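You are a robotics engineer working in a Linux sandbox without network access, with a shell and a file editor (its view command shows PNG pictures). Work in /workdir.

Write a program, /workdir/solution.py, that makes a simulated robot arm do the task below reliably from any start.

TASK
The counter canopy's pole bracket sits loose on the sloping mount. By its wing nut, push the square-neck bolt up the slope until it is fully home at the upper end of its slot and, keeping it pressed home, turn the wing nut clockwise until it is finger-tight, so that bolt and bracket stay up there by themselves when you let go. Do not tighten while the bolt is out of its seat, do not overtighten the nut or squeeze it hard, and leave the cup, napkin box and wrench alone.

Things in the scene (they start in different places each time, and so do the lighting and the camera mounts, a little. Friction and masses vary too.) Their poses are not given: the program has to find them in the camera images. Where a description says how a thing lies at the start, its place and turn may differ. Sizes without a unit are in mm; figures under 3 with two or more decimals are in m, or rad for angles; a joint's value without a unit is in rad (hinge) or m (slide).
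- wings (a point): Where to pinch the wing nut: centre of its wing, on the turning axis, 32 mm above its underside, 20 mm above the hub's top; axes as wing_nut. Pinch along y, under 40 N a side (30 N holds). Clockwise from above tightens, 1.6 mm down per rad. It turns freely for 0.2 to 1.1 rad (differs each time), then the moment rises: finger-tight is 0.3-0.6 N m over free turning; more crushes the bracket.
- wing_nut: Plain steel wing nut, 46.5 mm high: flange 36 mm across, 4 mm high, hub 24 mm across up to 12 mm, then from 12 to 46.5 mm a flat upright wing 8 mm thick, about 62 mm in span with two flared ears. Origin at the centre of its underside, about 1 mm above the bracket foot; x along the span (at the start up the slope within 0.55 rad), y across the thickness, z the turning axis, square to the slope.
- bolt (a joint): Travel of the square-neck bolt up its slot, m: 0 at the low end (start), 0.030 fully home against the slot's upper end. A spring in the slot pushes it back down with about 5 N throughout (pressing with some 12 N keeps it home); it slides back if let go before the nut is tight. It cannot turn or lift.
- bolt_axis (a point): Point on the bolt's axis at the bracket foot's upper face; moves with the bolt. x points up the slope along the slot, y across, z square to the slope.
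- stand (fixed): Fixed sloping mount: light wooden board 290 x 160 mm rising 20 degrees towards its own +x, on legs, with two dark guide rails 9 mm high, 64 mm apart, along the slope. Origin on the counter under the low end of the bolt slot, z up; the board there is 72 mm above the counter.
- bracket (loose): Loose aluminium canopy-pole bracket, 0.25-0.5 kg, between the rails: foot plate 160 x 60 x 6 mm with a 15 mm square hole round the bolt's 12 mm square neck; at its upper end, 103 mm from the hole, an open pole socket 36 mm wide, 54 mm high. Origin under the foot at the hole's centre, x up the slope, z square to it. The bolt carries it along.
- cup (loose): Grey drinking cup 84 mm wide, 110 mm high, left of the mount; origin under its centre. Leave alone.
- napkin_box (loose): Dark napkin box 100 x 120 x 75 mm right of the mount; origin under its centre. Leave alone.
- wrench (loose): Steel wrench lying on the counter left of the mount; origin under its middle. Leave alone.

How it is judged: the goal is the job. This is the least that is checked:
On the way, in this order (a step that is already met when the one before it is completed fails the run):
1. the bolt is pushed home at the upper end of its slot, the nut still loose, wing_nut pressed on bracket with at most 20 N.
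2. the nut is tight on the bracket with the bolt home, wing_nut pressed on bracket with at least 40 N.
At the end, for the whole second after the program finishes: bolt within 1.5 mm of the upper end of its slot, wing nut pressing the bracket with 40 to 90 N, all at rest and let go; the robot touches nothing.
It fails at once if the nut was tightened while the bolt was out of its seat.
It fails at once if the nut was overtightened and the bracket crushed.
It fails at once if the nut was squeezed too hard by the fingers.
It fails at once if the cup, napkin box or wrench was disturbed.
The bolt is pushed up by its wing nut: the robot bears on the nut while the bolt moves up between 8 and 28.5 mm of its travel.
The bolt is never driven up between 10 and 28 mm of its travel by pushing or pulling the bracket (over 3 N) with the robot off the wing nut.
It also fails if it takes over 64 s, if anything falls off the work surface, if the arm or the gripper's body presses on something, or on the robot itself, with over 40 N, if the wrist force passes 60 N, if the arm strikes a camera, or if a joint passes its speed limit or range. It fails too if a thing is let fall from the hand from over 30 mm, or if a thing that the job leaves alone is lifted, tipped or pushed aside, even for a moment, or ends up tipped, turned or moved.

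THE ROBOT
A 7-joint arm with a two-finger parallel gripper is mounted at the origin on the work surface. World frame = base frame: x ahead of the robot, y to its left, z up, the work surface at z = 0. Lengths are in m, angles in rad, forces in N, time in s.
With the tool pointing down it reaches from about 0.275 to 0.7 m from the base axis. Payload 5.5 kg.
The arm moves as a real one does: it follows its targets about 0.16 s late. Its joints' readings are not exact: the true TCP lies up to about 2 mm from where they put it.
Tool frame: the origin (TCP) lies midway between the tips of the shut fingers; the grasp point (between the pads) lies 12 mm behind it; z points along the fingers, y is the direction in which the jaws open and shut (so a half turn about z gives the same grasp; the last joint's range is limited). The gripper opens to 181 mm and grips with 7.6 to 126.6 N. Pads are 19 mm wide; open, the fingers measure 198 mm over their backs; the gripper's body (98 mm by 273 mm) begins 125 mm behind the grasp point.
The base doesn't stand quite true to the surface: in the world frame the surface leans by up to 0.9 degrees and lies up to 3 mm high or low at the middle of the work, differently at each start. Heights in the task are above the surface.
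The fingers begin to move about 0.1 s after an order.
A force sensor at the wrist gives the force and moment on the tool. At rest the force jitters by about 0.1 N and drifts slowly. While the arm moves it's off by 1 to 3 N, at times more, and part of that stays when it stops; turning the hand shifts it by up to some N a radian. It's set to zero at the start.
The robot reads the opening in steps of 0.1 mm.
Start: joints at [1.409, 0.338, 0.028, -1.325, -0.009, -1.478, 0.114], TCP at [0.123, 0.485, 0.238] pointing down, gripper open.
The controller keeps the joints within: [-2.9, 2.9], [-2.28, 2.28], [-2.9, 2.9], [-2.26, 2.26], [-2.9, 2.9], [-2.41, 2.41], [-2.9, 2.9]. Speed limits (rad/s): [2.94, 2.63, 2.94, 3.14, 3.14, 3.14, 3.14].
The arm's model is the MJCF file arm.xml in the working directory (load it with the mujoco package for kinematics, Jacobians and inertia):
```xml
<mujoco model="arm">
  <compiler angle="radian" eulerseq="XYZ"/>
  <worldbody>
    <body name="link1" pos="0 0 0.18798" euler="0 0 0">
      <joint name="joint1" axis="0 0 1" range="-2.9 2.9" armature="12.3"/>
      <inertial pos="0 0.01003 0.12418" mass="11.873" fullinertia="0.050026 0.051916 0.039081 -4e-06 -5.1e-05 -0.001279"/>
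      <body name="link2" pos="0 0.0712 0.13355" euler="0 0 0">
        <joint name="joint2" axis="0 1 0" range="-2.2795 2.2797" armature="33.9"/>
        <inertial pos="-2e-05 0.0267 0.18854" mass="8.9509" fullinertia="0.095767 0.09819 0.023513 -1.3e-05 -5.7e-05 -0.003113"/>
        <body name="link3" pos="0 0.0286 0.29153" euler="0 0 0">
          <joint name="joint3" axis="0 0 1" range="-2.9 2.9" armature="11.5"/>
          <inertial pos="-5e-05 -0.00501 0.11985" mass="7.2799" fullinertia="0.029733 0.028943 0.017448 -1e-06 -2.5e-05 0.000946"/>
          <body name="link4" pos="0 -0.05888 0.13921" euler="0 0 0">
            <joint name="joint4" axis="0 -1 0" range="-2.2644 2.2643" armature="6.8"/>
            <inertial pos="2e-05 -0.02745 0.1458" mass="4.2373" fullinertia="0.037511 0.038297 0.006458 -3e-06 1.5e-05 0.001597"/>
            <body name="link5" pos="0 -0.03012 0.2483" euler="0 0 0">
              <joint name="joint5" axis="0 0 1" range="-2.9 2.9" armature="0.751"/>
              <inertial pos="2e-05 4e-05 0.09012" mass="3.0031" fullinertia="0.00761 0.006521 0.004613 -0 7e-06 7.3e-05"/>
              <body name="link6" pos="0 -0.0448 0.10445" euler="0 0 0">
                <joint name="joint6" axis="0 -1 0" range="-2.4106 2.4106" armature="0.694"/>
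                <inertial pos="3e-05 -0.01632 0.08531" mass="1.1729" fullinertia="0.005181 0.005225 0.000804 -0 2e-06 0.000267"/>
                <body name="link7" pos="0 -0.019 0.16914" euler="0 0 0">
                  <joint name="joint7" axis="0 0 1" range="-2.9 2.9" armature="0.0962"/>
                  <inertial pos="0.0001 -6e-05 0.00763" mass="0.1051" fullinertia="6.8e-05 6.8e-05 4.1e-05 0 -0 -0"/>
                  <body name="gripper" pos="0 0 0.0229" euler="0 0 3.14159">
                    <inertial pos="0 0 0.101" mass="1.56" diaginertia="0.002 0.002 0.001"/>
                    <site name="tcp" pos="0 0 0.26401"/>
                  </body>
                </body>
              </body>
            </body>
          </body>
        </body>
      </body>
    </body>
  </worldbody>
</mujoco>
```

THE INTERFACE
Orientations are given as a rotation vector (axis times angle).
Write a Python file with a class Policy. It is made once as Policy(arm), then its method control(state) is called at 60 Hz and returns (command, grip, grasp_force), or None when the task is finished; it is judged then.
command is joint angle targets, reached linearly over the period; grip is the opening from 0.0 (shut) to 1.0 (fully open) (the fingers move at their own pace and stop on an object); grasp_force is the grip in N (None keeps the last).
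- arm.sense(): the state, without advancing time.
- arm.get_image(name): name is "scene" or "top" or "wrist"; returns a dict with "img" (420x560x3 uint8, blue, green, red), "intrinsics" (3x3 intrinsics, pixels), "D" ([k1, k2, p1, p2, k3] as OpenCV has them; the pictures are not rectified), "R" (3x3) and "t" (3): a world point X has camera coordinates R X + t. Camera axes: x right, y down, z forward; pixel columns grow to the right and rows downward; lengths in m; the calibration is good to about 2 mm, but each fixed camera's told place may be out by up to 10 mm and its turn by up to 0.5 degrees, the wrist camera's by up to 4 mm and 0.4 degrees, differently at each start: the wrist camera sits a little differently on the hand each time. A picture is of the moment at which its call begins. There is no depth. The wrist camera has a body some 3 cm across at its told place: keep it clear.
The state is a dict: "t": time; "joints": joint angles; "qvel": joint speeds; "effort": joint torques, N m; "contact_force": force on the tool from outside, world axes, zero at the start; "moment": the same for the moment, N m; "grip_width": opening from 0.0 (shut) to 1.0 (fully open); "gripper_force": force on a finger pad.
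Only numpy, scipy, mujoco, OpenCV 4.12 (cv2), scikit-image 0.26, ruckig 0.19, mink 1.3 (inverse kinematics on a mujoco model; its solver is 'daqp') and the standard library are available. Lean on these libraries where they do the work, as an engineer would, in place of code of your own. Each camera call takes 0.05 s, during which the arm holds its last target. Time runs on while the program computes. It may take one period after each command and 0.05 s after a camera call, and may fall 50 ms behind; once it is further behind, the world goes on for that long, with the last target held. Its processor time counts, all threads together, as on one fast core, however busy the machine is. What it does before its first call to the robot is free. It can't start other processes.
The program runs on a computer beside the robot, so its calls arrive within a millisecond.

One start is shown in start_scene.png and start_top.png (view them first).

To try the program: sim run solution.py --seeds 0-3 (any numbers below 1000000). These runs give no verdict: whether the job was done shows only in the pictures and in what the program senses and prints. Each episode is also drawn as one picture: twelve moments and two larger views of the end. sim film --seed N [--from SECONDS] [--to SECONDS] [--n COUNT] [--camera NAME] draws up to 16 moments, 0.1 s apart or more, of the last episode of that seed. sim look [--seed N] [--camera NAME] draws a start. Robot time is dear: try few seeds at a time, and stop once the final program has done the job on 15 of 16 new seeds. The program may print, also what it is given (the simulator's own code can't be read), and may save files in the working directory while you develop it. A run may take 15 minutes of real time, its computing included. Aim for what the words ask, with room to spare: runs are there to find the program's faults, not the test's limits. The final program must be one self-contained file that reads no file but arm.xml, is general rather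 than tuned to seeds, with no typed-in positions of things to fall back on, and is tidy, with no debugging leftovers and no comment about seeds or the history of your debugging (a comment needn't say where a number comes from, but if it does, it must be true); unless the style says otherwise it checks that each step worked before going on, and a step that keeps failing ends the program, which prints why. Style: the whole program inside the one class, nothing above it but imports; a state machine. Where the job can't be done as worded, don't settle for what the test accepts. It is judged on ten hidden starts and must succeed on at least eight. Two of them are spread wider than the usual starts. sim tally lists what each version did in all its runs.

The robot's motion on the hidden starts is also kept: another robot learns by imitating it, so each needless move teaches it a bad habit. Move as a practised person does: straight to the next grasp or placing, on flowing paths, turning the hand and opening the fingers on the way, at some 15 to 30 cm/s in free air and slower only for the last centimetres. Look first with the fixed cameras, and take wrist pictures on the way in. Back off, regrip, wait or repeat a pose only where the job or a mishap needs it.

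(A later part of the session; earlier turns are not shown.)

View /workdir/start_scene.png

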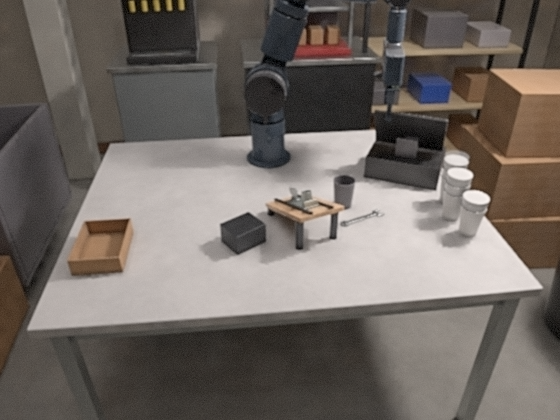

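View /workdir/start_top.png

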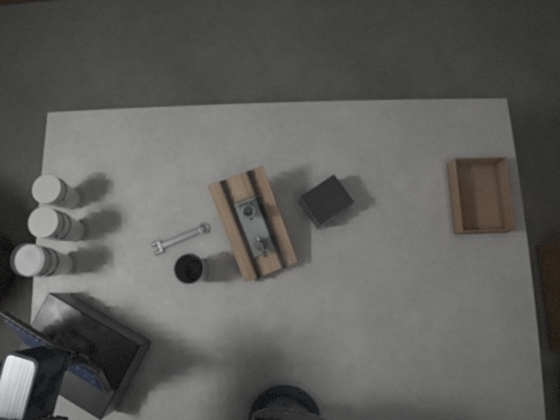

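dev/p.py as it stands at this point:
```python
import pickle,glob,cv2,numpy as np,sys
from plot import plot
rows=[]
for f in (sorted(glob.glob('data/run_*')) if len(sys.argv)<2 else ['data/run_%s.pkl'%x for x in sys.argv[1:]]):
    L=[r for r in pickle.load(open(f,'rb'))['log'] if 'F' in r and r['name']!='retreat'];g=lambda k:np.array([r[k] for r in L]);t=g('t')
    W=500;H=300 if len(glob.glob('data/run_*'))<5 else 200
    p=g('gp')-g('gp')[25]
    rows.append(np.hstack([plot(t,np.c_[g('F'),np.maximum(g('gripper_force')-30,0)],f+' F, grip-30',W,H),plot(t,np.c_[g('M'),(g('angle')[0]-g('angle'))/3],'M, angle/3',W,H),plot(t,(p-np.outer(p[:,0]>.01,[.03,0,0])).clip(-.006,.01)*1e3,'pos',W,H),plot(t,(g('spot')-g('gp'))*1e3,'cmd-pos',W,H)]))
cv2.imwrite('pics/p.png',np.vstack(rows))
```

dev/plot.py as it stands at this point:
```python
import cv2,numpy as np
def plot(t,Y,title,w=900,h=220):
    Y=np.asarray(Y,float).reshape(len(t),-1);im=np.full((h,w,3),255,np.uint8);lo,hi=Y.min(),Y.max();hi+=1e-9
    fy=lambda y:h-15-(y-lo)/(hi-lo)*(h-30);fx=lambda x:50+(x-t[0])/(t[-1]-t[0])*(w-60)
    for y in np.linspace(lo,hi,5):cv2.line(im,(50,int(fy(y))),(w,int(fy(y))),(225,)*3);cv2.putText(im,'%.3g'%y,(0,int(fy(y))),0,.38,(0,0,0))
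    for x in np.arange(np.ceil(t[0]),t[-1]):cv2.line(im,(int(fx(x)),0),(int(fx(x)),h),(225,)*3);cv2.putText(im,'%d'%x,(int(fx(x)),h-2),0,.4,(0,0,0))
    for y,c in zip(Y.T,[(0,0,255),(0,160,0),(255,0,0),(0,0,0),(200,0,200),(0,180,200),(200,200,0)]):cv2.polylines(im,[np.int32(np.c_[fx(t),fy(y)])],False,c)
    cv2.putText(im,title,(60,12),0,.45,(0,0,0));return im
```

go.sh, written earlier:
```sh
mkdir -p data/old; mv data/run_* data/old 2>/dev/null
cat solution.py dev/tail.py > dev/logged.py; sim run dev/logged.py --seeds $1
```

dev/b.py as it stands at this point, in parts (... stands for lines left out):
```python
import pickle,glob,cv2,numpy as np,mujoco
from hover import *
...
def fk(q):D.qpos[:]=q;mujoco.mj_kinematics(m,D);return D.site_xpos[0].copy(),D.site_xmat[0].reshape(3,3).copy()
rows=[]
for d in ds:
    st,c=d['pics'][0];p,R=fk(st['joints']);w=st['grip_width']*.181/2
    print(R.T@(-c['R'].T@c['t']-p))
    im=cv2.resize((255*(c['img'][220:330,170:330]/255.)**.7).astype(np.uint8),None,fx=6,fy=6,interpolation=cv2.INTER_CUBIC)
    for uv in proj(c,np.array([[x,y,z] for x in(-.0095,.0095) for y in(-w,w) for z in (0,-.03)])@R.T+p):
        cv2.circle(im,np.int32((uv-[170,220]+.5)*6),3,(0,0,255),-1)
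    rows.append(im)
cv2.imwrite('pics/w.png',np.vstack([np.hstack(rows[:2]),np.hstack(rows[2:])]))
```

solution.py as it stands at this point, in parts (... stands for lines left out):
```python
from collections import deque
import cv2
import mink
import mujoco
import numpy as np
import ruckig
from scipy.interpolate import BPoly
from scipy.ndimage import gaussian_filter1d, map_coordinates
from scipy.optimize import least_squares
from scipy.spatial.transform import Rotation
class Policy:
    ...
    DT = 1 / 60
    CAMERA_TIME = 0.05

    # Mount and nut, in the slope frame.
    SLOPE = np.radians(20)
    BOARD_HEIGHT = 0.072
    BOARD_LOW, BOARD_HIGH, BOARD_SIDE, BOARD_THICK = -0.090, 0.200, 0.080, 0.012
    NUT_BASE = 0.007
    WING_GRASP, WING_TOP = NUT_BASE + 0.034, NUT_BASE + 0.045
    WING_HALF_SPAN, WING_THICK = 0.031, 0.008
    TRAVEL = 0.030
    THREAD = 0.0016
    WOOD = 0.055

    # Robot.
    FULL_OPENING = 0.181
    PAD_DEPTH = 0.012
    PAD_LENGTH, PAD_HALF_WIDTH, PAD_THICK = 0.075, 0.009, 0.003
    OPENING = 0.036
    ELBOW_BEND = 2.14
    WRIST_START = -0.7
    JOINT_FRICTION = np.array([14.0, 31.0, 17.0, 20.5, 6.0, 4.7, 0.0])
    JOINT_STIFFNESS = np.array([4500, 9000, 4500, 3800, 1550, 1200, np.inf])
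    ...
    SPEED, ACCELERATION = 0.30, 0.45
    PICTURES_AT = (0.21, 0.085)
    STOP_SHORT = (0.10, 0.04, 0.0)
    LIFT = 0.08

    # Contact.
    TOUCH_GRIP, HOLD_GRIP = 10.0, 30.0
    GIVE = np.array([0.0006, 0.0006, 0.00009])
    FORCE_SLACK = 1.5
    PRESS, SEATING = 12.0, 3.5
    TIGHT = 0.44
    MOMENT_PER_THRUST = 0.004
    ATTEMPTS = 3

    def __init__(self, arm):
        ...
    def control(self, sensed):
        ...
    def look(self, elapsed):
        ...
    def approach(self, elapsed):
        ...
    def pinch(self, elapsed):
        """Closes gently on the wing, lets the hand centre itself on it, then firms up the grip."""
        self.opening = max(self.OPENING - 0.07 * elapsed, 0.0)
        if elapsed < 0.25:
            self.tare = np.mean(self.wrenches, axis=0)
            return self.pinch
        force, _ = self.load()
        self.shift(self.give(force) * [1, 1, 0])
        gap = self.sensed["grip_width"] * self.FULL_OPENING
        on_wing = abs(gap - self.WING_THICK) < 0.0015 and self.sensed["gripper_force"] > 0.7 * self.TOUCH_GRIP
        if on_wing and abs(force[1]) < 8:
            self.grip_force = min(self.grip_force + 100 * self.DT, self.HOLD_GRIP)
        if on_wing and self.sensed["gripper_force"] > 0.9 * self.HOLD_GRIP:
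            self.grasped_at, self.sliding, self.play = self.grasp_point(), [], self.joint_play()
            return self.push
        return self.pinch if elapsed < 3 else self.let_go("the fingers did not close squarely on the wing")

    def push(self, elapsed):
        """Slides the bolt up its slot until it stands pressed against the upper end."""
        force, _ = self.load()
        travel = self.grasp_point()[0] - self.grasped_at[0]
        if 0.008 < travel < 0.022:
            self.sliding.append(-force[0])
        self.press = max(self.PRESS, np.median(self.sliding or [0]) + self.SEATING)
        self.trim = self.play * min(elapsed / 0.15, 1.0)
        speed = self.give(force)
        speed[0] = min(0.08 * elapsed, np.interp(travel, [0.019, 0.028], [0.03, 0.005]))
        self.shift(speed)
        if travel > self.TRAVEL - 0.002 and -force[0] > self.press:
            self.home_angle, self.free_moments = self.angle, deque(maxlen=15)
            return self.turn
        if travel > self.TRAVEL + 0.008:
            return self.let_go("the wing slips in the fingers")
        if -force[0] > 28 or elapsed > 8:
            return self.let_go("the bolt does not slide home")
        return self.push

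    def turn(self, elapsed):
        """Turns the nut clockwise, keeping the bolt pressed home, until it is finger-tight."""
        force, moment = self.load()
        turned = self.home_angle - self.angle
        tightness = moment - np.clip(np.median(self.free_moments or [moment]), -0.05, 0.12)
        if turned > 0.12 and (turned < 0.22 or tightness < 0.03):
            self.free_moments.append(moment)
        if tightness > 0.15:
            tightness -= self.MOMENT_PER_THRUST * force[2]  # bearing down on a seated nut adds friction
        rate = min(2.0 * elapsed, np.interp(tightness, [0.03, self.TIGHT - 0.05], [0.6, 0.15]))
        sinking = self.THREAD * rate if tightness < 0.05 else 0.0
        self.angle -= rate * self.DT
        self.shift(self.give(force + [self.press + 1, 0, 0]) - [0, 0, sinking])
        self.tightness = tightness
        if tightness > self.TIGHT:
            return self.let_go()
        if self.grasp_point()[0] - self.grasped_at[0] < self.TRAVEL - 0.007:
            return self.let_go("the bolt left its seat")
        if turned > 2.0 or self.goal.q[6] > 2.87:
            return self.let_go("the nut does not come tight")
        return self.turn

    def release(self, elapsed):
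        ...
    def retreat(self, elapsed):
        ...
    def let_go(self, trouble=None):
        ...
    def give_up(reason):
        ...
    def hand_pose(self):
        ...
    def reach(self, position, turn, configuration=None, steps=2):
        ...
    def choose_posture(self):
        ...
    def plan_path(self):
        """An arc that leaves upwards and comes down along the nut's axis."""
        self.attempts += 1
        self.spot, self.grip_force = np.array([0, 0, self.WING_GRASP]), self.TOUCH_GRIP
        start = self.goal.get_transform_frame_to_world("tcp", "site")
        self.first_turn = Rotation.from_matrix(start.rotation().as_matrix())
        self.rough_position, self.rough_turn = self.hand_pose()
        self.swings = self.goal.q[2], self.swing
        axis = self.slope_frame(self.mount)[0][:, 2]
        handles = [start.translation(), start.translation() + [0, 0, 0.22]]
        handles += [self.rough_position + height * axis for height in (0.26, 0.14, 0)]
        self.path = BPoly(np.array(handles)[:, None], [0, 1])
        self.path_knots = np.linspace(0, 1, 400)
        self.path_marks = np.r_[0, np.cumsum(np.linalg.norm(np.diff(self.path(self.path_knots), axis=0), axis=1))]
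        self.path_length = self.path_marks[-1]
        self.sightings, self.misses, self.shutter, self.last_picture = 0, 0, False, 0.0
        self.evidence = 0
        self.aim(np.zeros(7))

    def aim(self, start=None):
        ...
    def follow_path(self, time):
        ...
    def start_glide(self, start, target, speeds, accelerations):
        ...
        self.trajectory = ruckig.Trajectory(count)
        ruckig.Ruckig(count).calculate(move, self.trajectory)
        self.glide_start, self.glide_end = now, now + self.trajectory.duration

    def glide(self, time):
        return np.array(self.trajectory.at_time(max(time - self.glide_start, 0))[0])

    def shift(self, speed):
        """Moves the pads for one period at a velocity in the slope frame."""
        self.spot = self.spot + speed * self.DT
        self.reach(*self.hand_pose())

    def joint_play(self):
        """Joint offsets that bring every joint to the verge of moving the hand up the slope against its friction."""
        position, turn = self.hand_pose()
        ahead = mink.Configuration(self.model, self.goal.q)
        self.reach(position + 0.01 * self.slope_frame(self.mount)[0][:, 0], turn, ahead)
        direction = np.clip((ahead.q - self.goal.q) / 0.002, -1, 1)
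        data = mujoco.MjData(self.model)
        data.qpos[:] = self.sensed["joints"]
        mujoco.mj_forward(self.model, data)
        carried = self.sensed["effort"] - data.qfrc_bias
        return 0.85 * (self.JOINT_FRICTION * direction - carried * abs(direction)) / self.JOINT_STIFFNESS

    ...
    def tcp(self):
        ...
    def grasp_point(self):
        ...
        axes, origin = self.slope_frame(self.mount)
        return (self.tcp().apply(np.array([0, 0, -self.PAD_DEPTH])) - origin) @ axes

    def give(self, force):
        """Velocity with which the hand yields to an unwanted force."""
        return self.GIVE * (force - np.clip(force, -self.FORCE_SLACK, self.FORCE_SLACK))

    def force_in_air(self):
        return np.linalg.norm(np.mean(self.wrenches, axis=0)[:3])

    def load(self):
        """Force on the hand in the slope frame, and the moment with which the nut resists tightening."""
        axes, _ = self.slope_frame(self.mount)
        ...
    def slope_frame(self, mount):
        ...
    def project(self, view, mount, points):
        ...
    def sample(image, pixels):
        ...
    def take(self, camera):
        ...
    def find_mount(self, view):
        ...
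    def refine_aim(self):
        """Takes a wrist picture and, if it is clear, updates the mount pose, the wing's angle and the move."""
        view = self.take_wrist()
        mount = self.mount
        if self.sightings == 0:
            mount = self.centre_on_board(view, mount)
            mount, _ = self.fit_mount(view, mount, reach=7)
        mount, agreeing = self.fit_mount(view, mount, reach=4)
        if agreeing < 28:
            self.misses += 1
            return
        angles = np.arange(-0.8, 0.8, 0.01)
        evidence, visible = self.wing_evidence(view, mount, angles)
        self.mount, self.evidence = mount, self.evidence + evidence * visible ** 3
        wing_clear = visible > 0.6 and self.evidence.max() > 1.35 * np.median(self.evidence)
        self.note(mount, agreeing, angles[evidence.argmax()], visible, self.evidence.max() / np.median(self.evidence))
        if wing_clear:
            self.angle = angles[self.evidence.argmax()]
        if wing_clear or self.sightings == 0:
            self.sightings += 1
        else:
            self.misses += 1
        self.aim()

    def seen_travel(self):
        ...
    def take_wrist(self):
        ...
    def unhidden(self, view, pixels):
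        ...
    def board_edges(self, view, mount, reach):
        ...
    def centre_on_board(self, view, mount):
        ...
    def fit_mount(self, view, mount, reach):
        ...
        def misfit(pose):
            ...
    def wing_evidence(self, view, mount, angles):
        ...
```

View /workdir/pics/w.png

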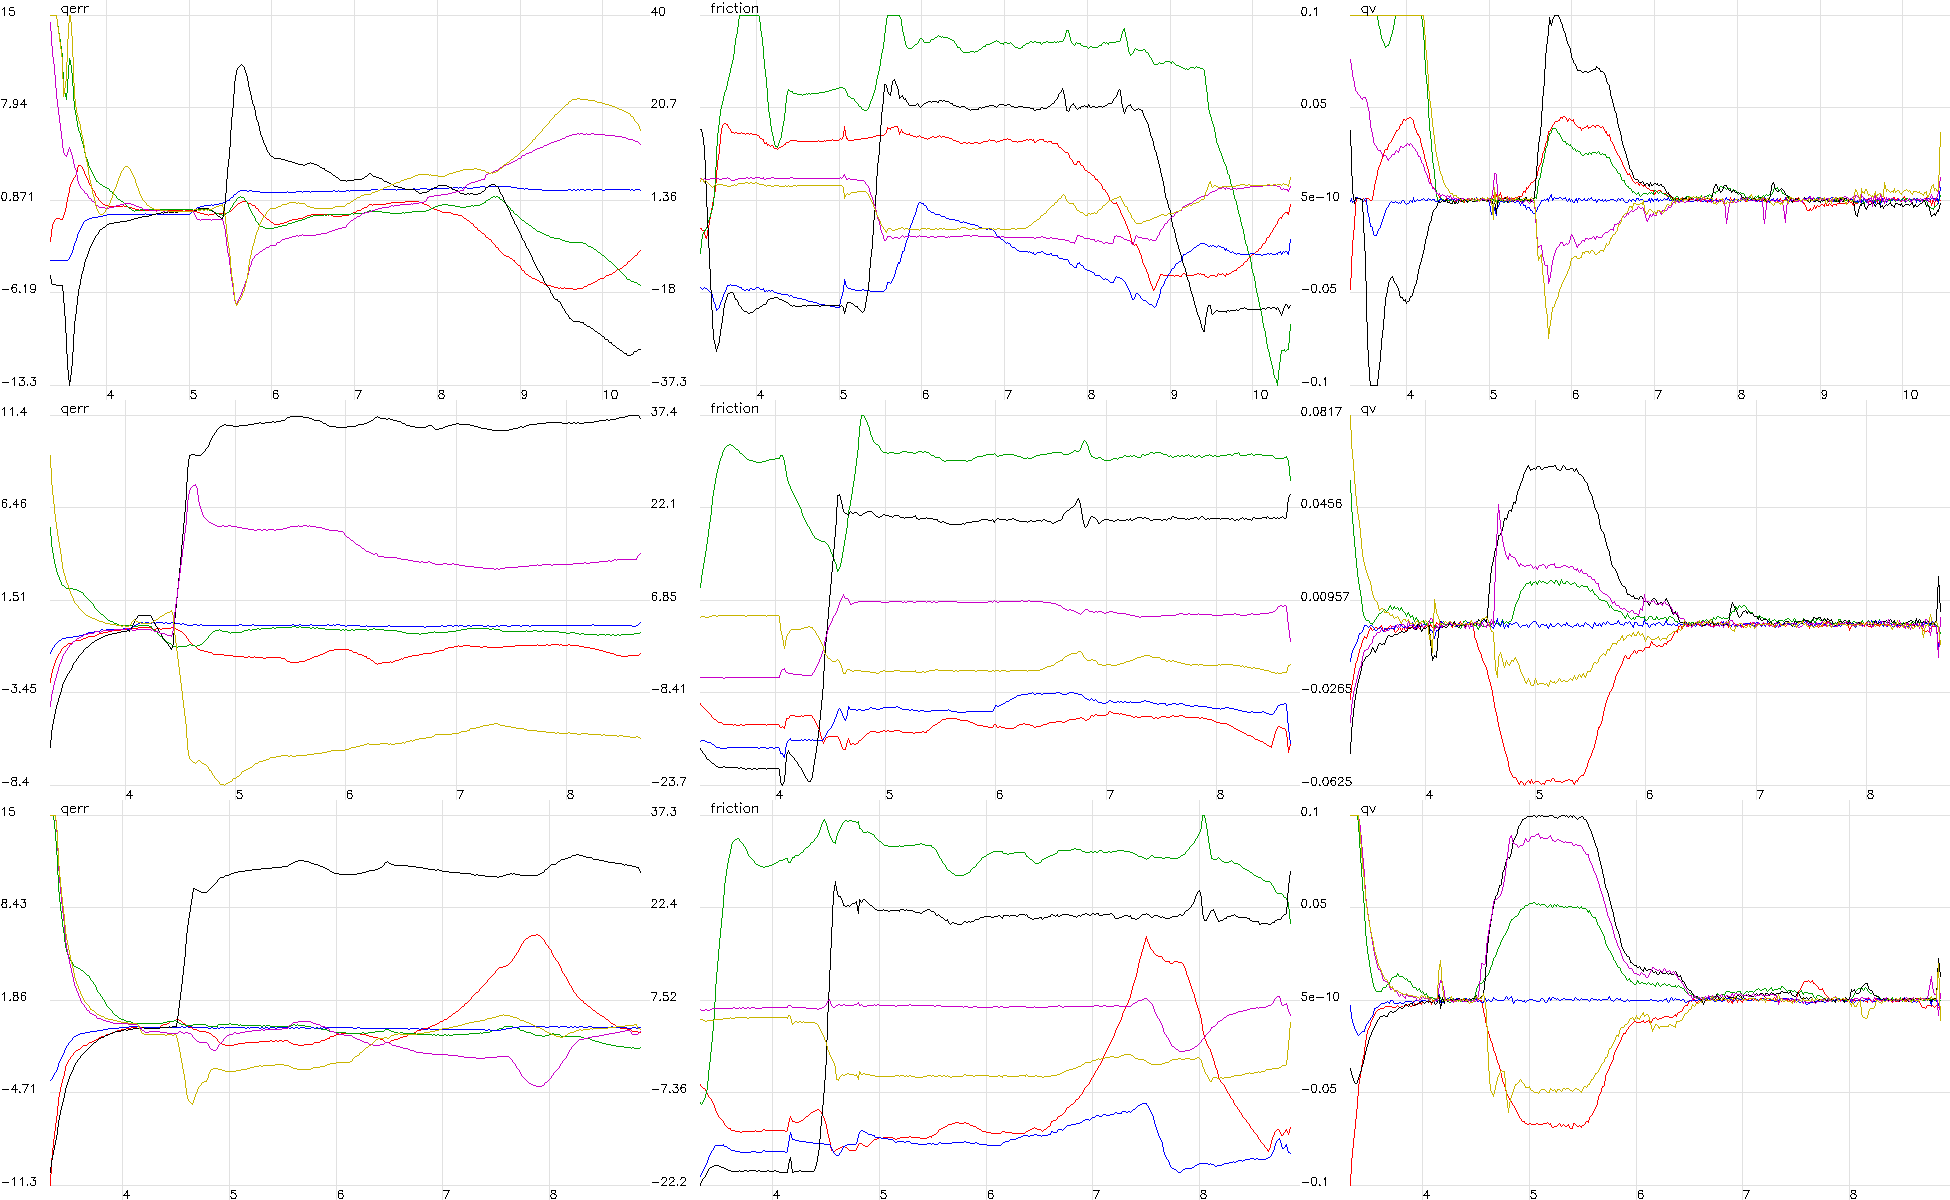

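```bash
cd /workdir; python - <<'E'
s=open('solution.py').read()
def rep(a,b):
    global s
    assert a in s,a
    s=s.replace(a,b)
rep("    GIVE = np.array([0.0006, 0.0006, 0.00009])\n","    YIELD_RATE = 3.0\n")
rep("self.shift(self.give(force) * [1, 1, 0])","self.yield_to(force)")
a=s.index("        self.trim = self.play");b=s.index("        if travel > self.TRAVEL - 0.002")
s=s[:a]+'''        taken_up = 0.15 * self.play
        self.trim, self.play = self.trim + taken_up, self.play - taken_up
        self.yield_to(force * [0, 1, 1])
        self.spot[0] += min(0.06 * elapsed, np.interp(travel, [0.019, 0.028], [0.03, 0.005])) * self.DT
        self.reach(*self.hand_pose())
'''+s[b:]
a=s.index("        sinking = self.THREAD");b=s.index("        self.tightness = tightness")
s=s[:a]+'''        self.angle -= rate * self.DT
        self.reach(*self.hand_pose())
        self.yield_to(force + [self.press + 1, 0, 0])
        if tightness < 0.05:
            self.sink(self.THREAD * rate * self.DT)
'''+s[b:]
a=s.index("    def shift(");b=s.index("    def joint_play")
s=s[:a]+'''    def jacobian(self):
        """Motion of the TCP in the slope frame for a motion of each joint."""
        turn = self.goal.get_transform_frame_to_world("tcp", "site").rotation().as_matrix()
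        return self.slope_frame(self.mount)[0].T @ turn @ self.goal.get_frame_jacobian("tcp", "site")[:3]

    def yield_to(self, force):
        """Eases each joint's target by its share of an unwanted force."""
        excess = force - np.clip(force, -self.FORCE_SLACK, self.FORCE_SLACK)
        self.trim += self.YIELD_RATE * self.DT * (excess @ self.jacobian()) / self.JOINT_STIFFNESS

    def sink(self, depth):
        """Follows the nut down its thread with shoulder and wrist, so that the elbow need not reverse."""
        joints = [1, 4, 5]
        self.trim[joints] += np.linalg.lstsq(self.jacobian()[:, joints], [0, 0, -depth], rcond=0.05)[0]

'''+s[b:]
a=s.index("    def give(");b=s.index("    def force_in_air")
s=s[:a]+s[b:]
rep("return 0.85 * (","return 0.7 * (")
open('solution.py','w').write(s)
E
sh dev/go.sh 6-10 | grep -v 'release ends\|retreat ends\|look ends\|drawn\| t='; python dev/p.py
```

View /workdir/pics/p.png

```text
seed 6: ran (11.8 s)
  peaks (forces smoothed over 0.04 s; joint_speed as a share of its limit): {'wrist_N': 23.66, 'joint_speed': 0.42}
  printed:
    4.12 approach ends [ 1.7  0.9 42.3] ang -0.39 0 0
    4.97 pinch ends [-0.6 -1.4 41. ] ang -0.39 [-2.6 -8.1  4.9] 0.035
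    6.98 push ends [30.  -1.9 40.7] ang -0.39 [-12.    2.    3.6] 0.0
    9.12 turn ends [29.3 -2.5 40.2] ang -1.19 [-15.1   0.9  -2.8] 0.466
    Done: nut tightened to 0.45 N m and seen about 34 mm up the slot.
    swing -0.4 flip 0.0 file 4509
seed 7: ran (11.05 s)
  peaks (forces smoothed over 0.04 s; joint_speed as a share of its limit): {'wrist_N': 24.61, 'joint_speed': 0.47}
  printed:
    3.52 approach ends [ 0.4  1.3 42.4] ang -0.21 0 0
    4.27 pinch ends [-0.1 -0.6 40.9] ang -0.21 [-3.7 -5.2 16.7] 0.005
    6.12 push ends [30.4 -0.9 41. ] ang -0.21 [-12.7   1.5   4. ] 0.017
    8.37 turn ends [30.9 -0.2 40.1] ang -1.21 [-10.2   1.5  -0.1] 0.488
    Done: nut tightened to 0.45 N m and seen about 30 mm up the slot.
    swing 0.0 flip 3.141592653589793 file 4730
seed 8: ran (11.23 s)
  peaks (forces smoothed over 0.04 s; joint_speed as a share of its limit): {'wrist_N': 20.8, 'joint_speed': 0.37}
  printed:
    3.60 approach ends [ 1.4  1.6 42.4] ang -0.18 0 0
    4.35 pinch ends [ 0.3  0.4 41.1] ang -0.18 [-1.6  3.4  1.2] 0.035
    6.27 push ends [30.8  0.5 40.9] ang -0.18 [-12.5   2.5   4.6] 0.035
    8.55 turn ends [31.6  1.7 40. ] ang -1.17 [-13.3   4.   -4.2] 0.485
    Done: nut tightened to 0.44 N m and seen about 31 mm up the slot.
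    swing -0.6000000000000001 flip 0.0 file 4444
seed 9: ran (12.8 s)
  peaks (forces smoothed over 0.04 s; joint_speed as a share of its limit): {'wrist_N': 19.57, 'joint_speed': 0.29}
  printed:
    4.50 approach ends [ 0.2  0.  41.1] ang 0.09 0 0
    5.25 pinch ends [-0.   0.2 41. ] ang 0.09 [0.1 4.1 5.7] 0.012
    7.25 push ends [30.5  0.3 40.8] ang 0.09 [-12.7  -2.1  -0.9] 0.021
    10.12 turn ends [29.4 -1.5 39.4] ang -1.21 [-17.7  -0.9  -3.4] 0.525
    Done: nut tightened to 0.44 N m and seen about 31 mm up the slot.
    swing 0.0 flip 0.0 file 6565
seed 10: ran (12.7 s)
  peaks (forces smoothed over 0.04 s; joint_speed as a share of its limit): {'wrist_N': 18.45, 'joint_speed': 0.27}
  printed:
    4.30 approach ends [ 0.9  0.9 42.2] ang 0.23 0 0
    5.13 pinch ends [ 0.7 -2.6 41. ] ang 0.23 [ 0.3 -5.3  4.1] -0.063
    7.07 push ends [31.1 -2.9 40.9] ang 0.23 [-12.9   2.2   4.4] -0.019
    10.02 turn ends [31.9 -1.4 39.3] ang -1.19 [-14.4   2.5   0.5] 0.45
    Done: nut tightened to 0.44 N m and seen about 32 mm up the slot.
    swing 0.0 flip 0.0 file 5865
5 run
```

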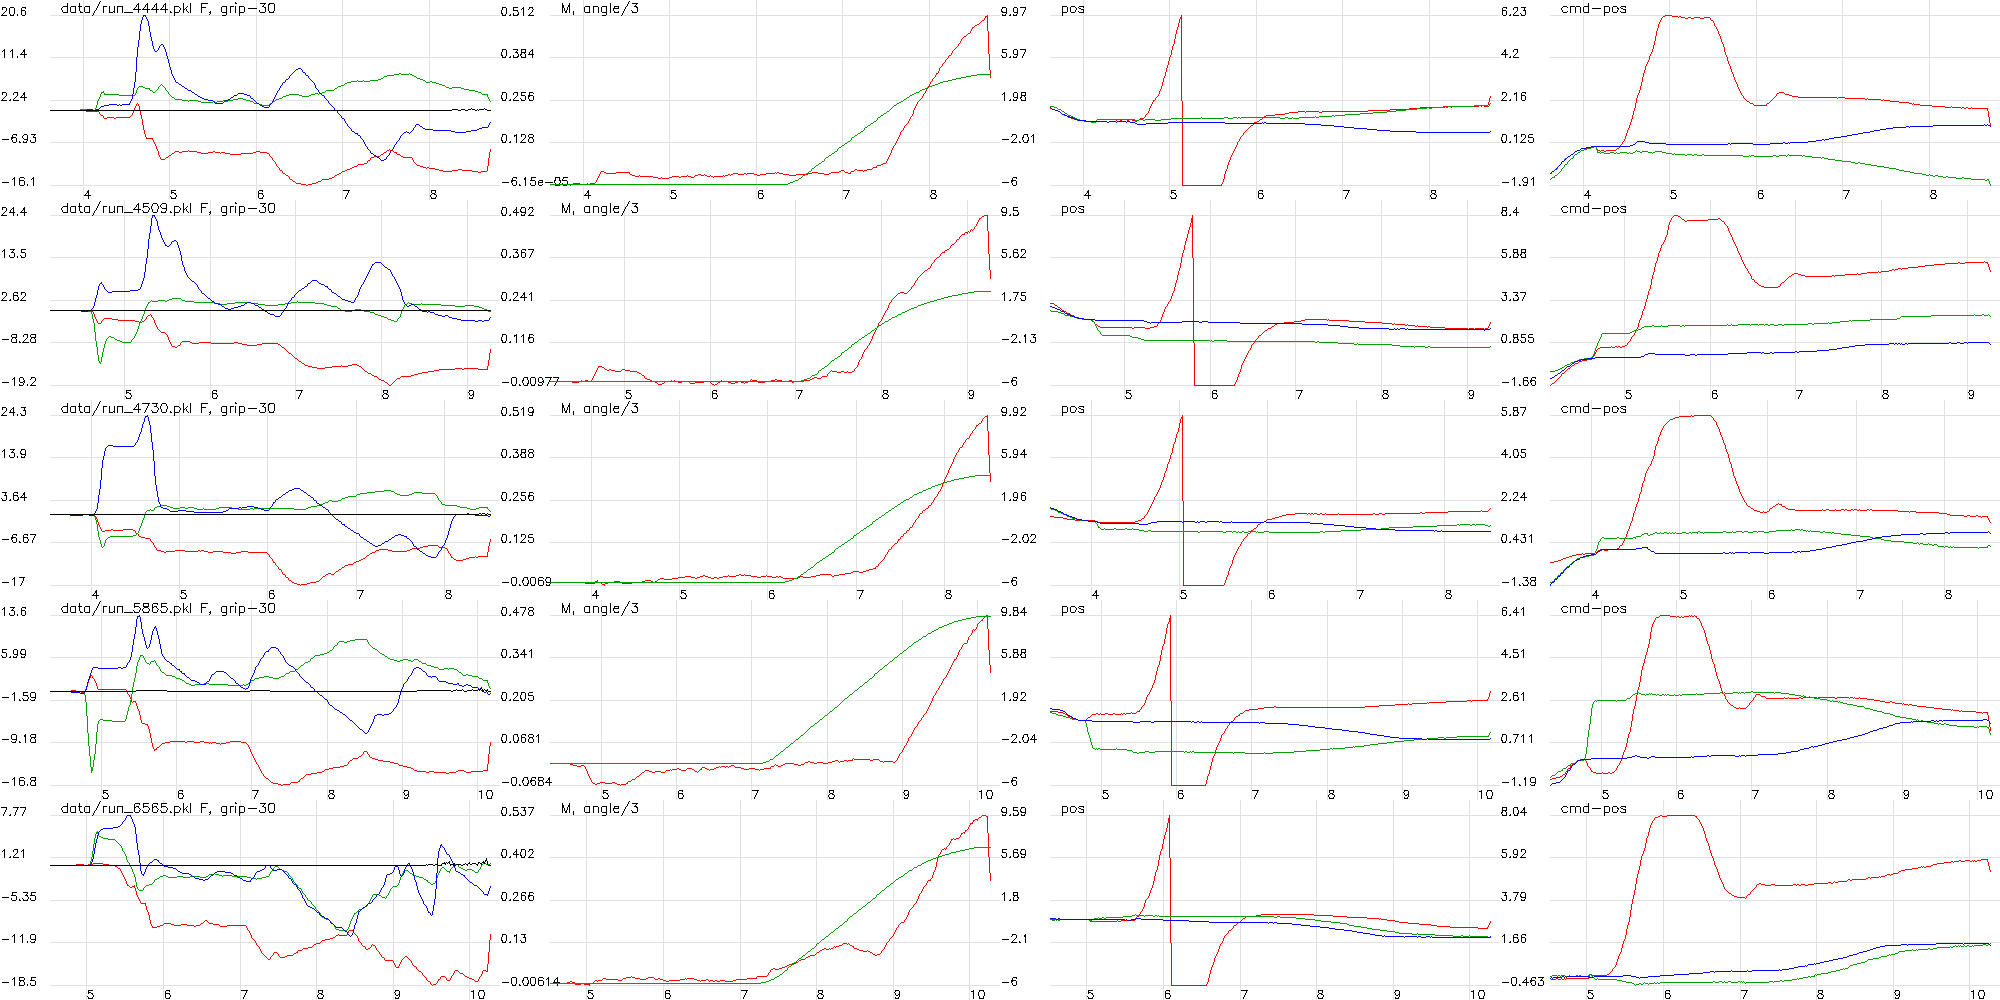

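```bash
cd /workdir; python - <<'E'
import re
s=open('solution.py').read()
def rep(a,b):
    global s
    assert a in s,a
    s=s.replace(a,b)
rep("return 0.7 * (","return 0.8 * (")
s=re.sub(r" *self\.note\(.*\n","",s)
rep('''        self.mount, self.evidence = mount, self.evidence + evidence * visible ** 3
        wing_clear = visible > 0.6 and''','''        self.mount = mount
        self.evidence = self.evidence + evidence * visible ** 3
        self.best_visible = max(self.best_visible, visible)
        wing_clear = self.best_visible > 0.7 and''')
rep("        self.evidence = 0\n","        self.evidence, self.best_visible = 0.0, 0.0\n")
rep("    WING_HALF_SPAN, WING_THICK = 0.031, 0.008\n","    WING_THICK = 0.008\n")
open('solution.py','w').write(s)
E
cat -n solution.py | sed -n 1,345p
cat > dev/s.py <<'E'
import pickle,glob,cv2,numpy as np,sys,mujoco
from plot import plot
m=mujoco.MjModel.from_xml_path('arm.xml');D=mujoco.MjData(m);rows=[]
def fk(q):D.qpos[:]=q;mujoco.mj_kinematics(m,D);return D.site_xpos[0].copy()
for f in sys.argv[1:]:
    L=pickle.load(open(f,'rb'))['log'];g=lambda k:np.array([r[k] for r in L]);t=g('t');p=np.array([fk(q) for q in g('joints')])
    rows.append(np.hstack([plot(t,np.linalg.norm(np.gradient(p,t,axis=0),axis=1),f+' speed',600),plot(t,g('qvel'),'qv',600),plot(t,p,'p',400),plot(t,g('joints'),'q',400)]))
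cv2.imwrite('pics/w.png',np.vstack(rows))
E
python dev/s.py data/run_*
```

View /workdir/pics/w.png

```text
     1	from collections import deque
     2	
     3	import cv2
     4	import mink
     5	import mujoco
     6	import numpy as np
     7	import ruckig
     8	from scipy.interpolate import BPoly
     9	from scipy.ndimage import gaussian_filter1d, map_coordinates
    10	from scipy.optimize import least_squares
    11	from scipy.spatial.transform import Rotation
    12	
    13	
    14	class Policy:
    15	    """Pushes the bolt home by its wing nut and turns the nut finger-tight.
    16	
    17	    States: look -> approach -> pinch -> push -> turn -> release -> retreat.
    18	
    19	    The slope frame lies on the board's face at the low end of the slot: x up the
    20	    slope, z square to it. A mount pose is (x, y, z, yaw, pitch, roll) of that frame.
    21	    """
    22	
    23	    DT = 1 / 60
    24	    CAMERA_TIME = 0.05
    25	
    26	    # Mount and nut, in the slope frame.
    27	    SLOPE = np.radians(20)
    28	    BOARD_HEIGHT = 0.072
    29	    BOARD_LOW, BOARD_HIGH, BOARD_SIDE, BOARD_THICK = -0.090, 0.200, 0.080, 0.012
    30	    NUT_BASE = 0.007
    31	    WING_GRASP, WING_TOP = NUT_BASE + 0.034, NUT_BASE + 0.045
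    32	    WING_THICK = 0.008
    33	    TRAVEL = 0.030
    34	    THREAD = 0.0016
    35	    WOOD = 0.055
    36	
    37	    # Robot.
    38	    FULL_OPENING = 0.181
    39	    PAD_DEPTH = 0.012
    40	    PAD_LENGTH, PAD_HALF_WIDTH, PAD_THICK = 0.075, 0.009, 0.003
    41	    OPENING = 0.036
    42	    ELBOW_BEND = 2.14
    43	    WRIST_START = -0.7
    44	    JOINT_FRICTION = np.array([14.0, 31.0, 17.0, 20.5, 6.0, 4.7, 0.0])
    45	    JOINT_STIFFNESS = np.array([4500, 9000, 4500, 3800, 1550, 1200, np.inf])
    46	
    47	    # Free motion.
    48	    SPEED, ACCELERATION = 0.30, 0.45
    49	    PICTURES_AT = (0.21, 0.085)
    50	    STOP_SHORT = (0.10, 0.04, 0.0)
    51	    LIFT = 0.08
    52	
    53	    # Contact.
    54	    TOUCH_GRIP, HOLD_GRIP = 10.0, 30.0
    55	    YIELD_RATE = 3.0
    56	    FORCE_SLACK = 1.5
    57	    PRESS, SEATING = 12.0, 3.5
    58	    TIGHT = 0.44
    59	    MOMENT_PER_THRUST = 0.004
    60	    ATTEMPTS = 3
    61	
    62	    def __init__(self, arm):
    63	        self.arm = arm
    64	        self.model = mujoco.MjModel.from_xml_path("arm.xml")
    65	        self.goal = mink.Configuration(self.model)
    66	        self.real = mink.Configuration(self.model)
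    67	        self.tool_task = mink.FrameTask("tcp", "site", position_cost=1.0, orientation_cost=0.5)
    68	        self.swing_task = mink.PostureTask(self.model, cost=[0, 0, 0.02, 0, 0, 0, 0])
    69	        self.limits = [mink.ConfigurationLimit(self.model, min_distance_from_limits=0.02)]
    70	        self.wrenches = deque(maxlen=5)
    71	        self.trim = np.zeros(7)
    72	        self.attempts = 0
    73	        self.opening, self.grip_force = self.FULL_OPENING, self.TOUCH_GRIP
    74	        self.state, self.since = self.look, 0.0
    75	
    76	    def control(self, sensed):
    77	        self.sensed = sensed
    78	        self.wrenches.append(np.r_[sensed["contact_force"], sensed["moment"]])
    79	        following = self.state(sensed["t"] - self.since)
    80	        if following is None:
    81	            return None
    82	        if following != self.state:
    83	            self.state, self.since = following, sensed["t"]
    84	        return self.goal.q + self.trim, self.opening / self.FULL_OPENING, self.grip_force
    85	
    86	    # ------------------------------------------------------------------ states
    87	    # Each gets the time spent in it and returns the next state, or None to end.
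    88	
    89	    def look(self, elapsed):
    90	        """Finds the mount with the top camera and plans the way in."""
    91	        self.goal.update(self.sensed["joints"])
    92	        self.mount = self.find_mount(self.take("top"))
    93	        if self.mount is None:
    94	            return self.look if elapsed < 0.5 else self.give_up("the top camera does not show the mount")
    95	        self.spot, self.angle = np.array([0, 0, self.WING_GRASP]), 0.0
    96	        if not self.choose_posture():
    97	            return self.give_up("the wing nut is out of reach")
    98	        self.plan_path()
    99	        return self.approach
   100	
   101	    def approach(self, elapsed):
   102	        """Swings over and down the nut's axis, correcting the aim from wrist pictures on the way."""
   103	        self.opening = self.OPENING
   104	        left = self.path_length - self.glide(self.sensed["t"])[0]
   105	        if self.shutter:
   106	            self.shutter = False
   107	            self.refine_aim()
   108	        elif self.sightings < len(self.PICTURES_AT) and left < self.PICTURES_AT[self.sightings]:
   109	            if self.misses > 5:
   110	                return self.give_up("the wrist camera does not show the board and the wing nut clearly")
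   111	            self.shutter = self.sensed["t"] > self.last_picture + 0.15
   112	        # The target is held during a picture, so it is sent ahead by half of that time.
   113	        self.follow_path(self.sensed["t"] + self.DT + self.shutter * self.CAMERA_TIME / 2)
   114	        if self.force_in_air() > 15:
   115	            return self.give_up("the hand met something on the way to the nut")
   116	        arrived = self.sightings == len(self.PICTURES_AT) and self.sensed["t"] > self.glide_end + 0.22
   117	        return self.pinch if arrived else self.approach
   118	
   119	    def pinch(self, elapsed):
   120	        """Closes gently on the wing, lets the hand centre itself on it, then firms up the grip."""
   121	        self.opening = max(self.OPENING - 0.07 * elapsed, 0.0)
   122	        if elapsed < 0.25:
   123	            self.tare = np.mean(self.wrenches, axis=0)
   124	            return self.pinch
   125	        force, _ = self.load()
   126	        self.yield_to(force)
   127	        gap = self.sensed["grip_width"] * self.FULL_OPENING
   128	        on_wing = abs(gap - self.WING_THICK) < 0.0015 and self.sensed["gripper_force"] > 0.7 * self.TOUCH_GRIP
   129	        if on_wing and abs(force[1]) < 8:
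   130	            self.grip_force = min(self.grip_force + 100 * self.DT, self.HOLD_GRIP)
   131	        if on_wing and self.sensed["gripper_force"] > 0.9 * self.HOLD_GRIP:
   132	            self.grasped_at, self.sliding, self.play = self.grasp_point(), [], self.joint_play()
   133	            return self.push
   134	        return self.pinch if elapsed < 3 else self.let_go("the fingers did not close squarely on the wing")
   135	
   136	    def push(self, elapsed):
   137	        """Slides the bolt up its slot until it stands pressed against the upper end."""
   138	        force, _ = self.load()
   139	        travel = self.grasp_point()[0] - self.grasped_at[0]
   140	        if 0.008 < travel < 0.022:
   141	            self.sliding.append(-force[0])
   142	        self.press = max(self.PRESS, np.median(self.sliding or [0]) + self.SEATING)
   143	        taken_up = 0.15 * self.play
   144	        self.trim, self.play = self.trim + taken_up, self.play - taken_up
   145	        self.yield_to(force * [0, 1, 1])
   146	        self.spot[0] += min(0.06 * elapsed, np.interp(travel, [0.019, 0.028], [0.03, 0.005])) * self.DT
   147	        self.reach(*self.hand_pose())
   148	        if travel > self.TRAVEL - 0.002 and -force[0] > self.press:
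   149	            self.home_angle, self.free_moments = self.angle, deque(maxlen=15)
   150	            return self.turn
   151	        if travel > self.TRAVEL + 0.008:
   152	            return self.let_go("the wing slips in the fingers")
   153	        if -force[0] > 28 or elapsed > 8:
   154	            return self.let_go("the bolt does not slide home")
   155	        return self.push
   156	
   157	    def turn(self, elapsed):
   158	        """Turns the nut clockwise, keeping the bolt pressed home, until it is finger-tight."""
   159	        force, moment = self.load()
   160	        turned = self.home_angle - self.angle
   161	        tightness = moment - np.clip(np.median(self.free_moments or [moment]), -0.05, 0.12)
   162	        if turned > 0.12 and (turned < 0.22 or tightness < 0.03):
   163	            self.free_moments.append(moment)
   164	        if tightness > 0.15:
   165	            tightness -= self.MOMENT_PER_THRUST * force[2]  # bearing down on a seated nut adds friction
   166	        rate = min(2.0 * elapsed, np.interp(tightness, [0.03, self.TIGHT - 0.05], [0.6, 0.15]))
   167	        self.angle -= rate * self.DT
   168	        self.reach(*self.hand_pose())
   169	        self.yield_to(force + [self.press + 1, 0, 0])
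   170	        if tightness < 0.05:
   171	            self.sink(self.THREAD * rate * self.DT)
   172	        self.tightness = tightness
   173	        if tightness > self.TIGHT:
   174	            return self.let_go()
   175	        if self.grasp_point()[0] - self.grasped_at[0] < self.TRAVEL - 0.007:
   176	            return self.let_go("the bolt left its seat")
   177	        if turned > 2.0 or self.goal.q[6] > 2.87:
   178	            return self.let_go("the nut does not come tight")
   179	        return self.turn
   180	
   181	    def release(self, elapsed):
   182	        """Holds still until the fingers are off the wing."""
   183	        self.opening = self.OPENING
   184	        if self.sensed["grip_width"] * self.FULL_OPENING > self.WING_THICK + 0.002:
   185	            self.start_glide(self.spot[2:], self.spot[2:] + self.LIFT, [self.SPEED], [self.ACCELERATION])
   186	            return self.retreat
   187	        return self.release if elapsed < 2 else self.give_up("the fingers do not open")
   188	
   189	    def retreat(self, elapsed):
   190	        """Lets the strain out of the arm, lifts off along the nut's axis and checks that the nut stays up."""
   191	        self.trim *= 0.8
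   192	        self.spot[:2] += 0.2 * (self.rest_spot - self.spot)[:2]
   193	        self.spot[2] = self.glide(self.sensed["t"] + self.DT)[0]
   194	        self.reach(*self.hand_pose())
   195	        if self.sensed["t"] < self.glide_end + 0.15:
   196	            return self.retreat
   197	        if self.trouble:
   198	            if not self.may_retry:
   199	                return self.give_up(self.trouble)
   200	            print("Trying again:", self.trouble)
   201	            self.plan_path()
   202	            return self.approach
   203	        travel = self.seen_travel()
   204	        if travel < self.TRAVEL - 0.005:
   205	            return self.give_up(f"the nut has slid back to {1000 * travel:.0f} mm up the slot")
   206	        print(f"Done: nut tightened to {self.tightness:.2f} N m and seen about {1000 * travel:.0f} mm up the slot.")
   207	        return None
   208	
   209	    def let_go(self, trouble=None):
   210	        """Ends the grasp. After trouble the job starts afresh, unless the nut has already been turned."""
   211	        self.trouble, self.rest_spot = trouble, self.grasp_point()
   212	        self.may_retry = self.state != self.turn and self.attempts < self.ATTEMPTS
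   213	        return self.release
   214	
   215	    @staticmethod
   216	    def give_up(reason):
   217	        print("Stopped:", reason)
   218	
   219	    # ------------------------------------------------------------------ motion
   220	
   221	    def hand_pose(self):
   222	        """TCP position and turn that put the pads at self.spot with the wing at self.angle."""
   223	        axes, origin = self.slope_frame(self.mount)
   224	        turn = Rotation.from_matrix(axes) * Rotation.from_euler("ZX", [self.angle + self.half_turn, np.pi])
   225	        return origin + axes @ (self.spot - [0, 0, self.PAD_DEPTH]), turn
   226	
   227	    def reach(self, position, turn, configuration=None, steps=2):
   228	        """Moves a configuration (the commanded one by default) to a TCP pose; returns what is left of the gap."""
   229	        configuration = configuration or self.goal
   230	        self.tool_task.set_target(mink.SE3(np.r_[turn.as_quat(scalar_first=True), position]))
   231	        for _ in range(steps):
   232	            self.swing_task.set_target(np.r_[0, 0, self.swing, 0, 0, 0, 0])
   233	            step = mink.solve_ik(configuration, [self.tool_task, self.swing_task], 1.0, "daqp",
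   234	                                 damping=1e-6, limits=self.limits)
   235	            configuration.integrate_inplace(step / max(1.0, 2 * abs(step).max()), 1.0)
   236	        return np.linalg.norm(self.tool_task.compute_error(configuration))
   237	
   238	    def choose_posture(self):
   239	        """Picks the elbow's swing and the way round for the hand that leave the joints room for the job."""
   240	        bearing = np.arctan2(self.mount[1], self.mount[0])
   241	        trial = mink.Configuration(self.model, np.array([bearing, 0.2, 0, -1.8, 0, -0.8, 0]))
   242	        self.half_turn = 0.0
   243	        for self.swing in np.arange(0, -1.3, -0.1):
   244	            gap = self.reach(*self.hand_pose(), trial, steps=4 if self.swing else 12)
   245	            if gap < 1e-3 and abs(trial.q[3]) < self.ELBOW_BEND:
   246	                break
   247	        if trial.q[6] > self.WRIST_START + np.pi / 2:
   248	            self.half_turn = np.pi
   249	        return gap < 1e-3
   250	
   251	    def plan_path(self):
   252	        """An arc that leaves upwards and comes down along the nut's axis."""
   253	        self.attempts += 1
   254	        self.spot, self.grip_force = np.array([0, 0, self.WING_GRASP]), self.TOUCH_GRIP
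   255	        start = self.goal.get_transform_frame_to_world("tcp", "site")
   256	        self.first_turn = Rotation.from_matrix(start.rotation().as_matrix())
   257	        self.rough_position, self.rough_turn = self.hand_pose()
   258	        self.swings = self.goal.q[2], self.swing
   259	        axis = self.slope_frame(self.mount)[0][:, 2]
   260	        handles = [start.translation(), start.translation() + [0, 0, 0.22]]
   261	        handles += [self.rough_position + height * axis for height in (0.26, 0.14, 0)]
   262	        self.path = BPoly(np.array(handles)[:, None], [0, 1])
   263	        self.path_knots = np.linspace(0, 1, 400)
   264	        self.path_marks = np.r_[0, np.cumsum(np.linalg.norm(np.diff(self.path(self.path_knots), axis=0), axis=1))]
   265	        self.path_length = self.path_marks[-1]
   266	        self.sightings, self.misses, self.shutter, self.last_picture = 0, 0, False, 0.0
   267	        self.evidence, self.best_visible = 0.0, 0.0
   268	        self.aim(np.zeros(7))
   269	
   270	    def aim(self, start=None):
   271	        """Heads for the present estimate of the grasp, stopping short until the wrist camera has confirmed it."""
   272	        position, turn = self.hand_pose()
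   273	        distance = self.path_length - self.STOP_SHORT[self.sightings]
   274	        target = np.r_[distance, position - self.rough_position, (turn * self.rough_turn.inv()).as_rotvec()]
   275	        self.start_glide(start, target, [self.SPEED] + [0.08] * 3 + [1.2] * 3,
   276	                         [self.ACCELERATION] + [0.3] * 3 + [4.0] * 3)
   277	
   278	    def follow_path(self, time):
   279	        glide = self.glide(time)
   280	        position = self.path(np.interp(glide[0], self.path_marks, self.path_knots)) + glide[1:4]
   281	        share = np.clip((glide[0] - 0.05) / (self.path_length - 0.18), 0, 1)
   282	        share = share ** 2 * (3 - 2 * share)
   283	        turn = Rotation.from_rotvec(share * (self.rough_turn * self.first_turn.inv()).as_rotvec()) * self.first_turn
   284	        self.swing = np.interp(share, [0, 1], self.swings)
   285	        self.reach(position, Rotation.from_rotvec(glide[4:]) * turn)
   286	
   287	    def start_glide(self, start, target, speeds, accelerations):
   288	        """Starts a jerk-limited move from rest at start, or from the move under way if start is None."""
   289	        now, count = self.arm.sense()["t"], len(target)
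   290	        move = ruckig.InputParameter(count)
   291	        if start is None:
   292	            state = self.trajectory.at_time(now - self.glide_start)
   293	            move.current_position, move.current_velocity, move.current_acceleration = state
   294	        else:
   295	            move.current_position = list(start)
   296	        move.target_position = list(target)
   297	        move.max_velocity, move.max_acceleration = speeds, accelerations
   298	        move.max_jerk = [6 * a for a in accelerations]
   299	        move.synchronization = ruckig.Synchronization.No
   300	        self.trajectory = ruckig.Trajectory(count)
   301	        ruckig.Ruckig(count).calculate(move, self.trajectory)
   302	        self.glide_start, self.glide_end = now, now + self.trajectory.duration
   303	
   304	    def glide(self, time):
   305	        return np.array(self.trajectory.at_time(max(time - self.glide_start, 0))[0])
   306	
   307	    def jacobian(self):
   308	        """Motion of the TCP in the slope frame for a motion of each joint."""
   309	        turn = self.goal.get_transform_frame_to_world("tcp", "site").rotation().as_matrix()
   310	        return self.slope_frame(self.mount)[0].T @ turn @ self.goal.get_frame_jacobian("tcp", "site")[:3]
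   311	
   312	    def yield_to(self, force):
   313	        """Eases each joint's target by its share of an unwanted force."""
   314	        excess = force - np.clip(force, -self.FORCE_SLACK, self.FORCE_SLACK)
   315	        self.trim += self.YIELD_RATE * self.DT * (excess @ self.jacobian()) / self.JOINT_STIFFNESS
   316	
   317	    def sink(self, depth):
   318	        """Follows the nut down its thread with shoulder and wrist, so that the elbow need not reverse."""
   319	        joints = [1, 4, 5]
   320	        self.trim[joints] += np.linalg.lstsq(self.jacobian()[:, joints], [0, 0, -depth], rcond=0.05)[0]
   321	
   322	    def joint_play(self):
   323	        """Joint offsets that bring every joint to the verge of moving the hand up the slope against its friction."""
   324	        position, turn = self.hand_pose()
   325	        ahead = mink.Configuration(self.model, self.goal.q)
   326	        self.reach(position + 0.01 * self.slope_frame(self.mount)[0][:, 0], turn, ahead)
   327	        direction = np.clip((ahead.q - self.goal.q) / 0.002, -1, 1)
   328	        data = mujoco.MjData(self.model)
   329	        data.qpos[:] = self.sensed["joints"]
   330	        mujoco.mj_forward(self.model, data)
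   331	        carried = self.sensed["effort"] - data.qfrc_bias
   332	        return 0.8 * (self.JOINT_FRICTION * direction - carried * abs(direction)) / self.JOINT_STIFFNESS
   333	
   334	    # ------------------------------------------------------------------ touch
   335	
   336	    def tcp(self):
   337	        self.real.update(self.sensed["joints"])
   338	        return self.real.get_transform_frame_to_world("tcp", "site")
   339	
   340	    def grasp_point(self):
   341	        """Where the pads are, in the slope frame."""
   342	        axes, origin = self.slope_frame(self.mount)
   343	        return (self.tcp().apply(np.array([0, 0, -self.PAD_DEPTH])) - origin) @ axes
   344	
   345	    def force_in_air(self):
```

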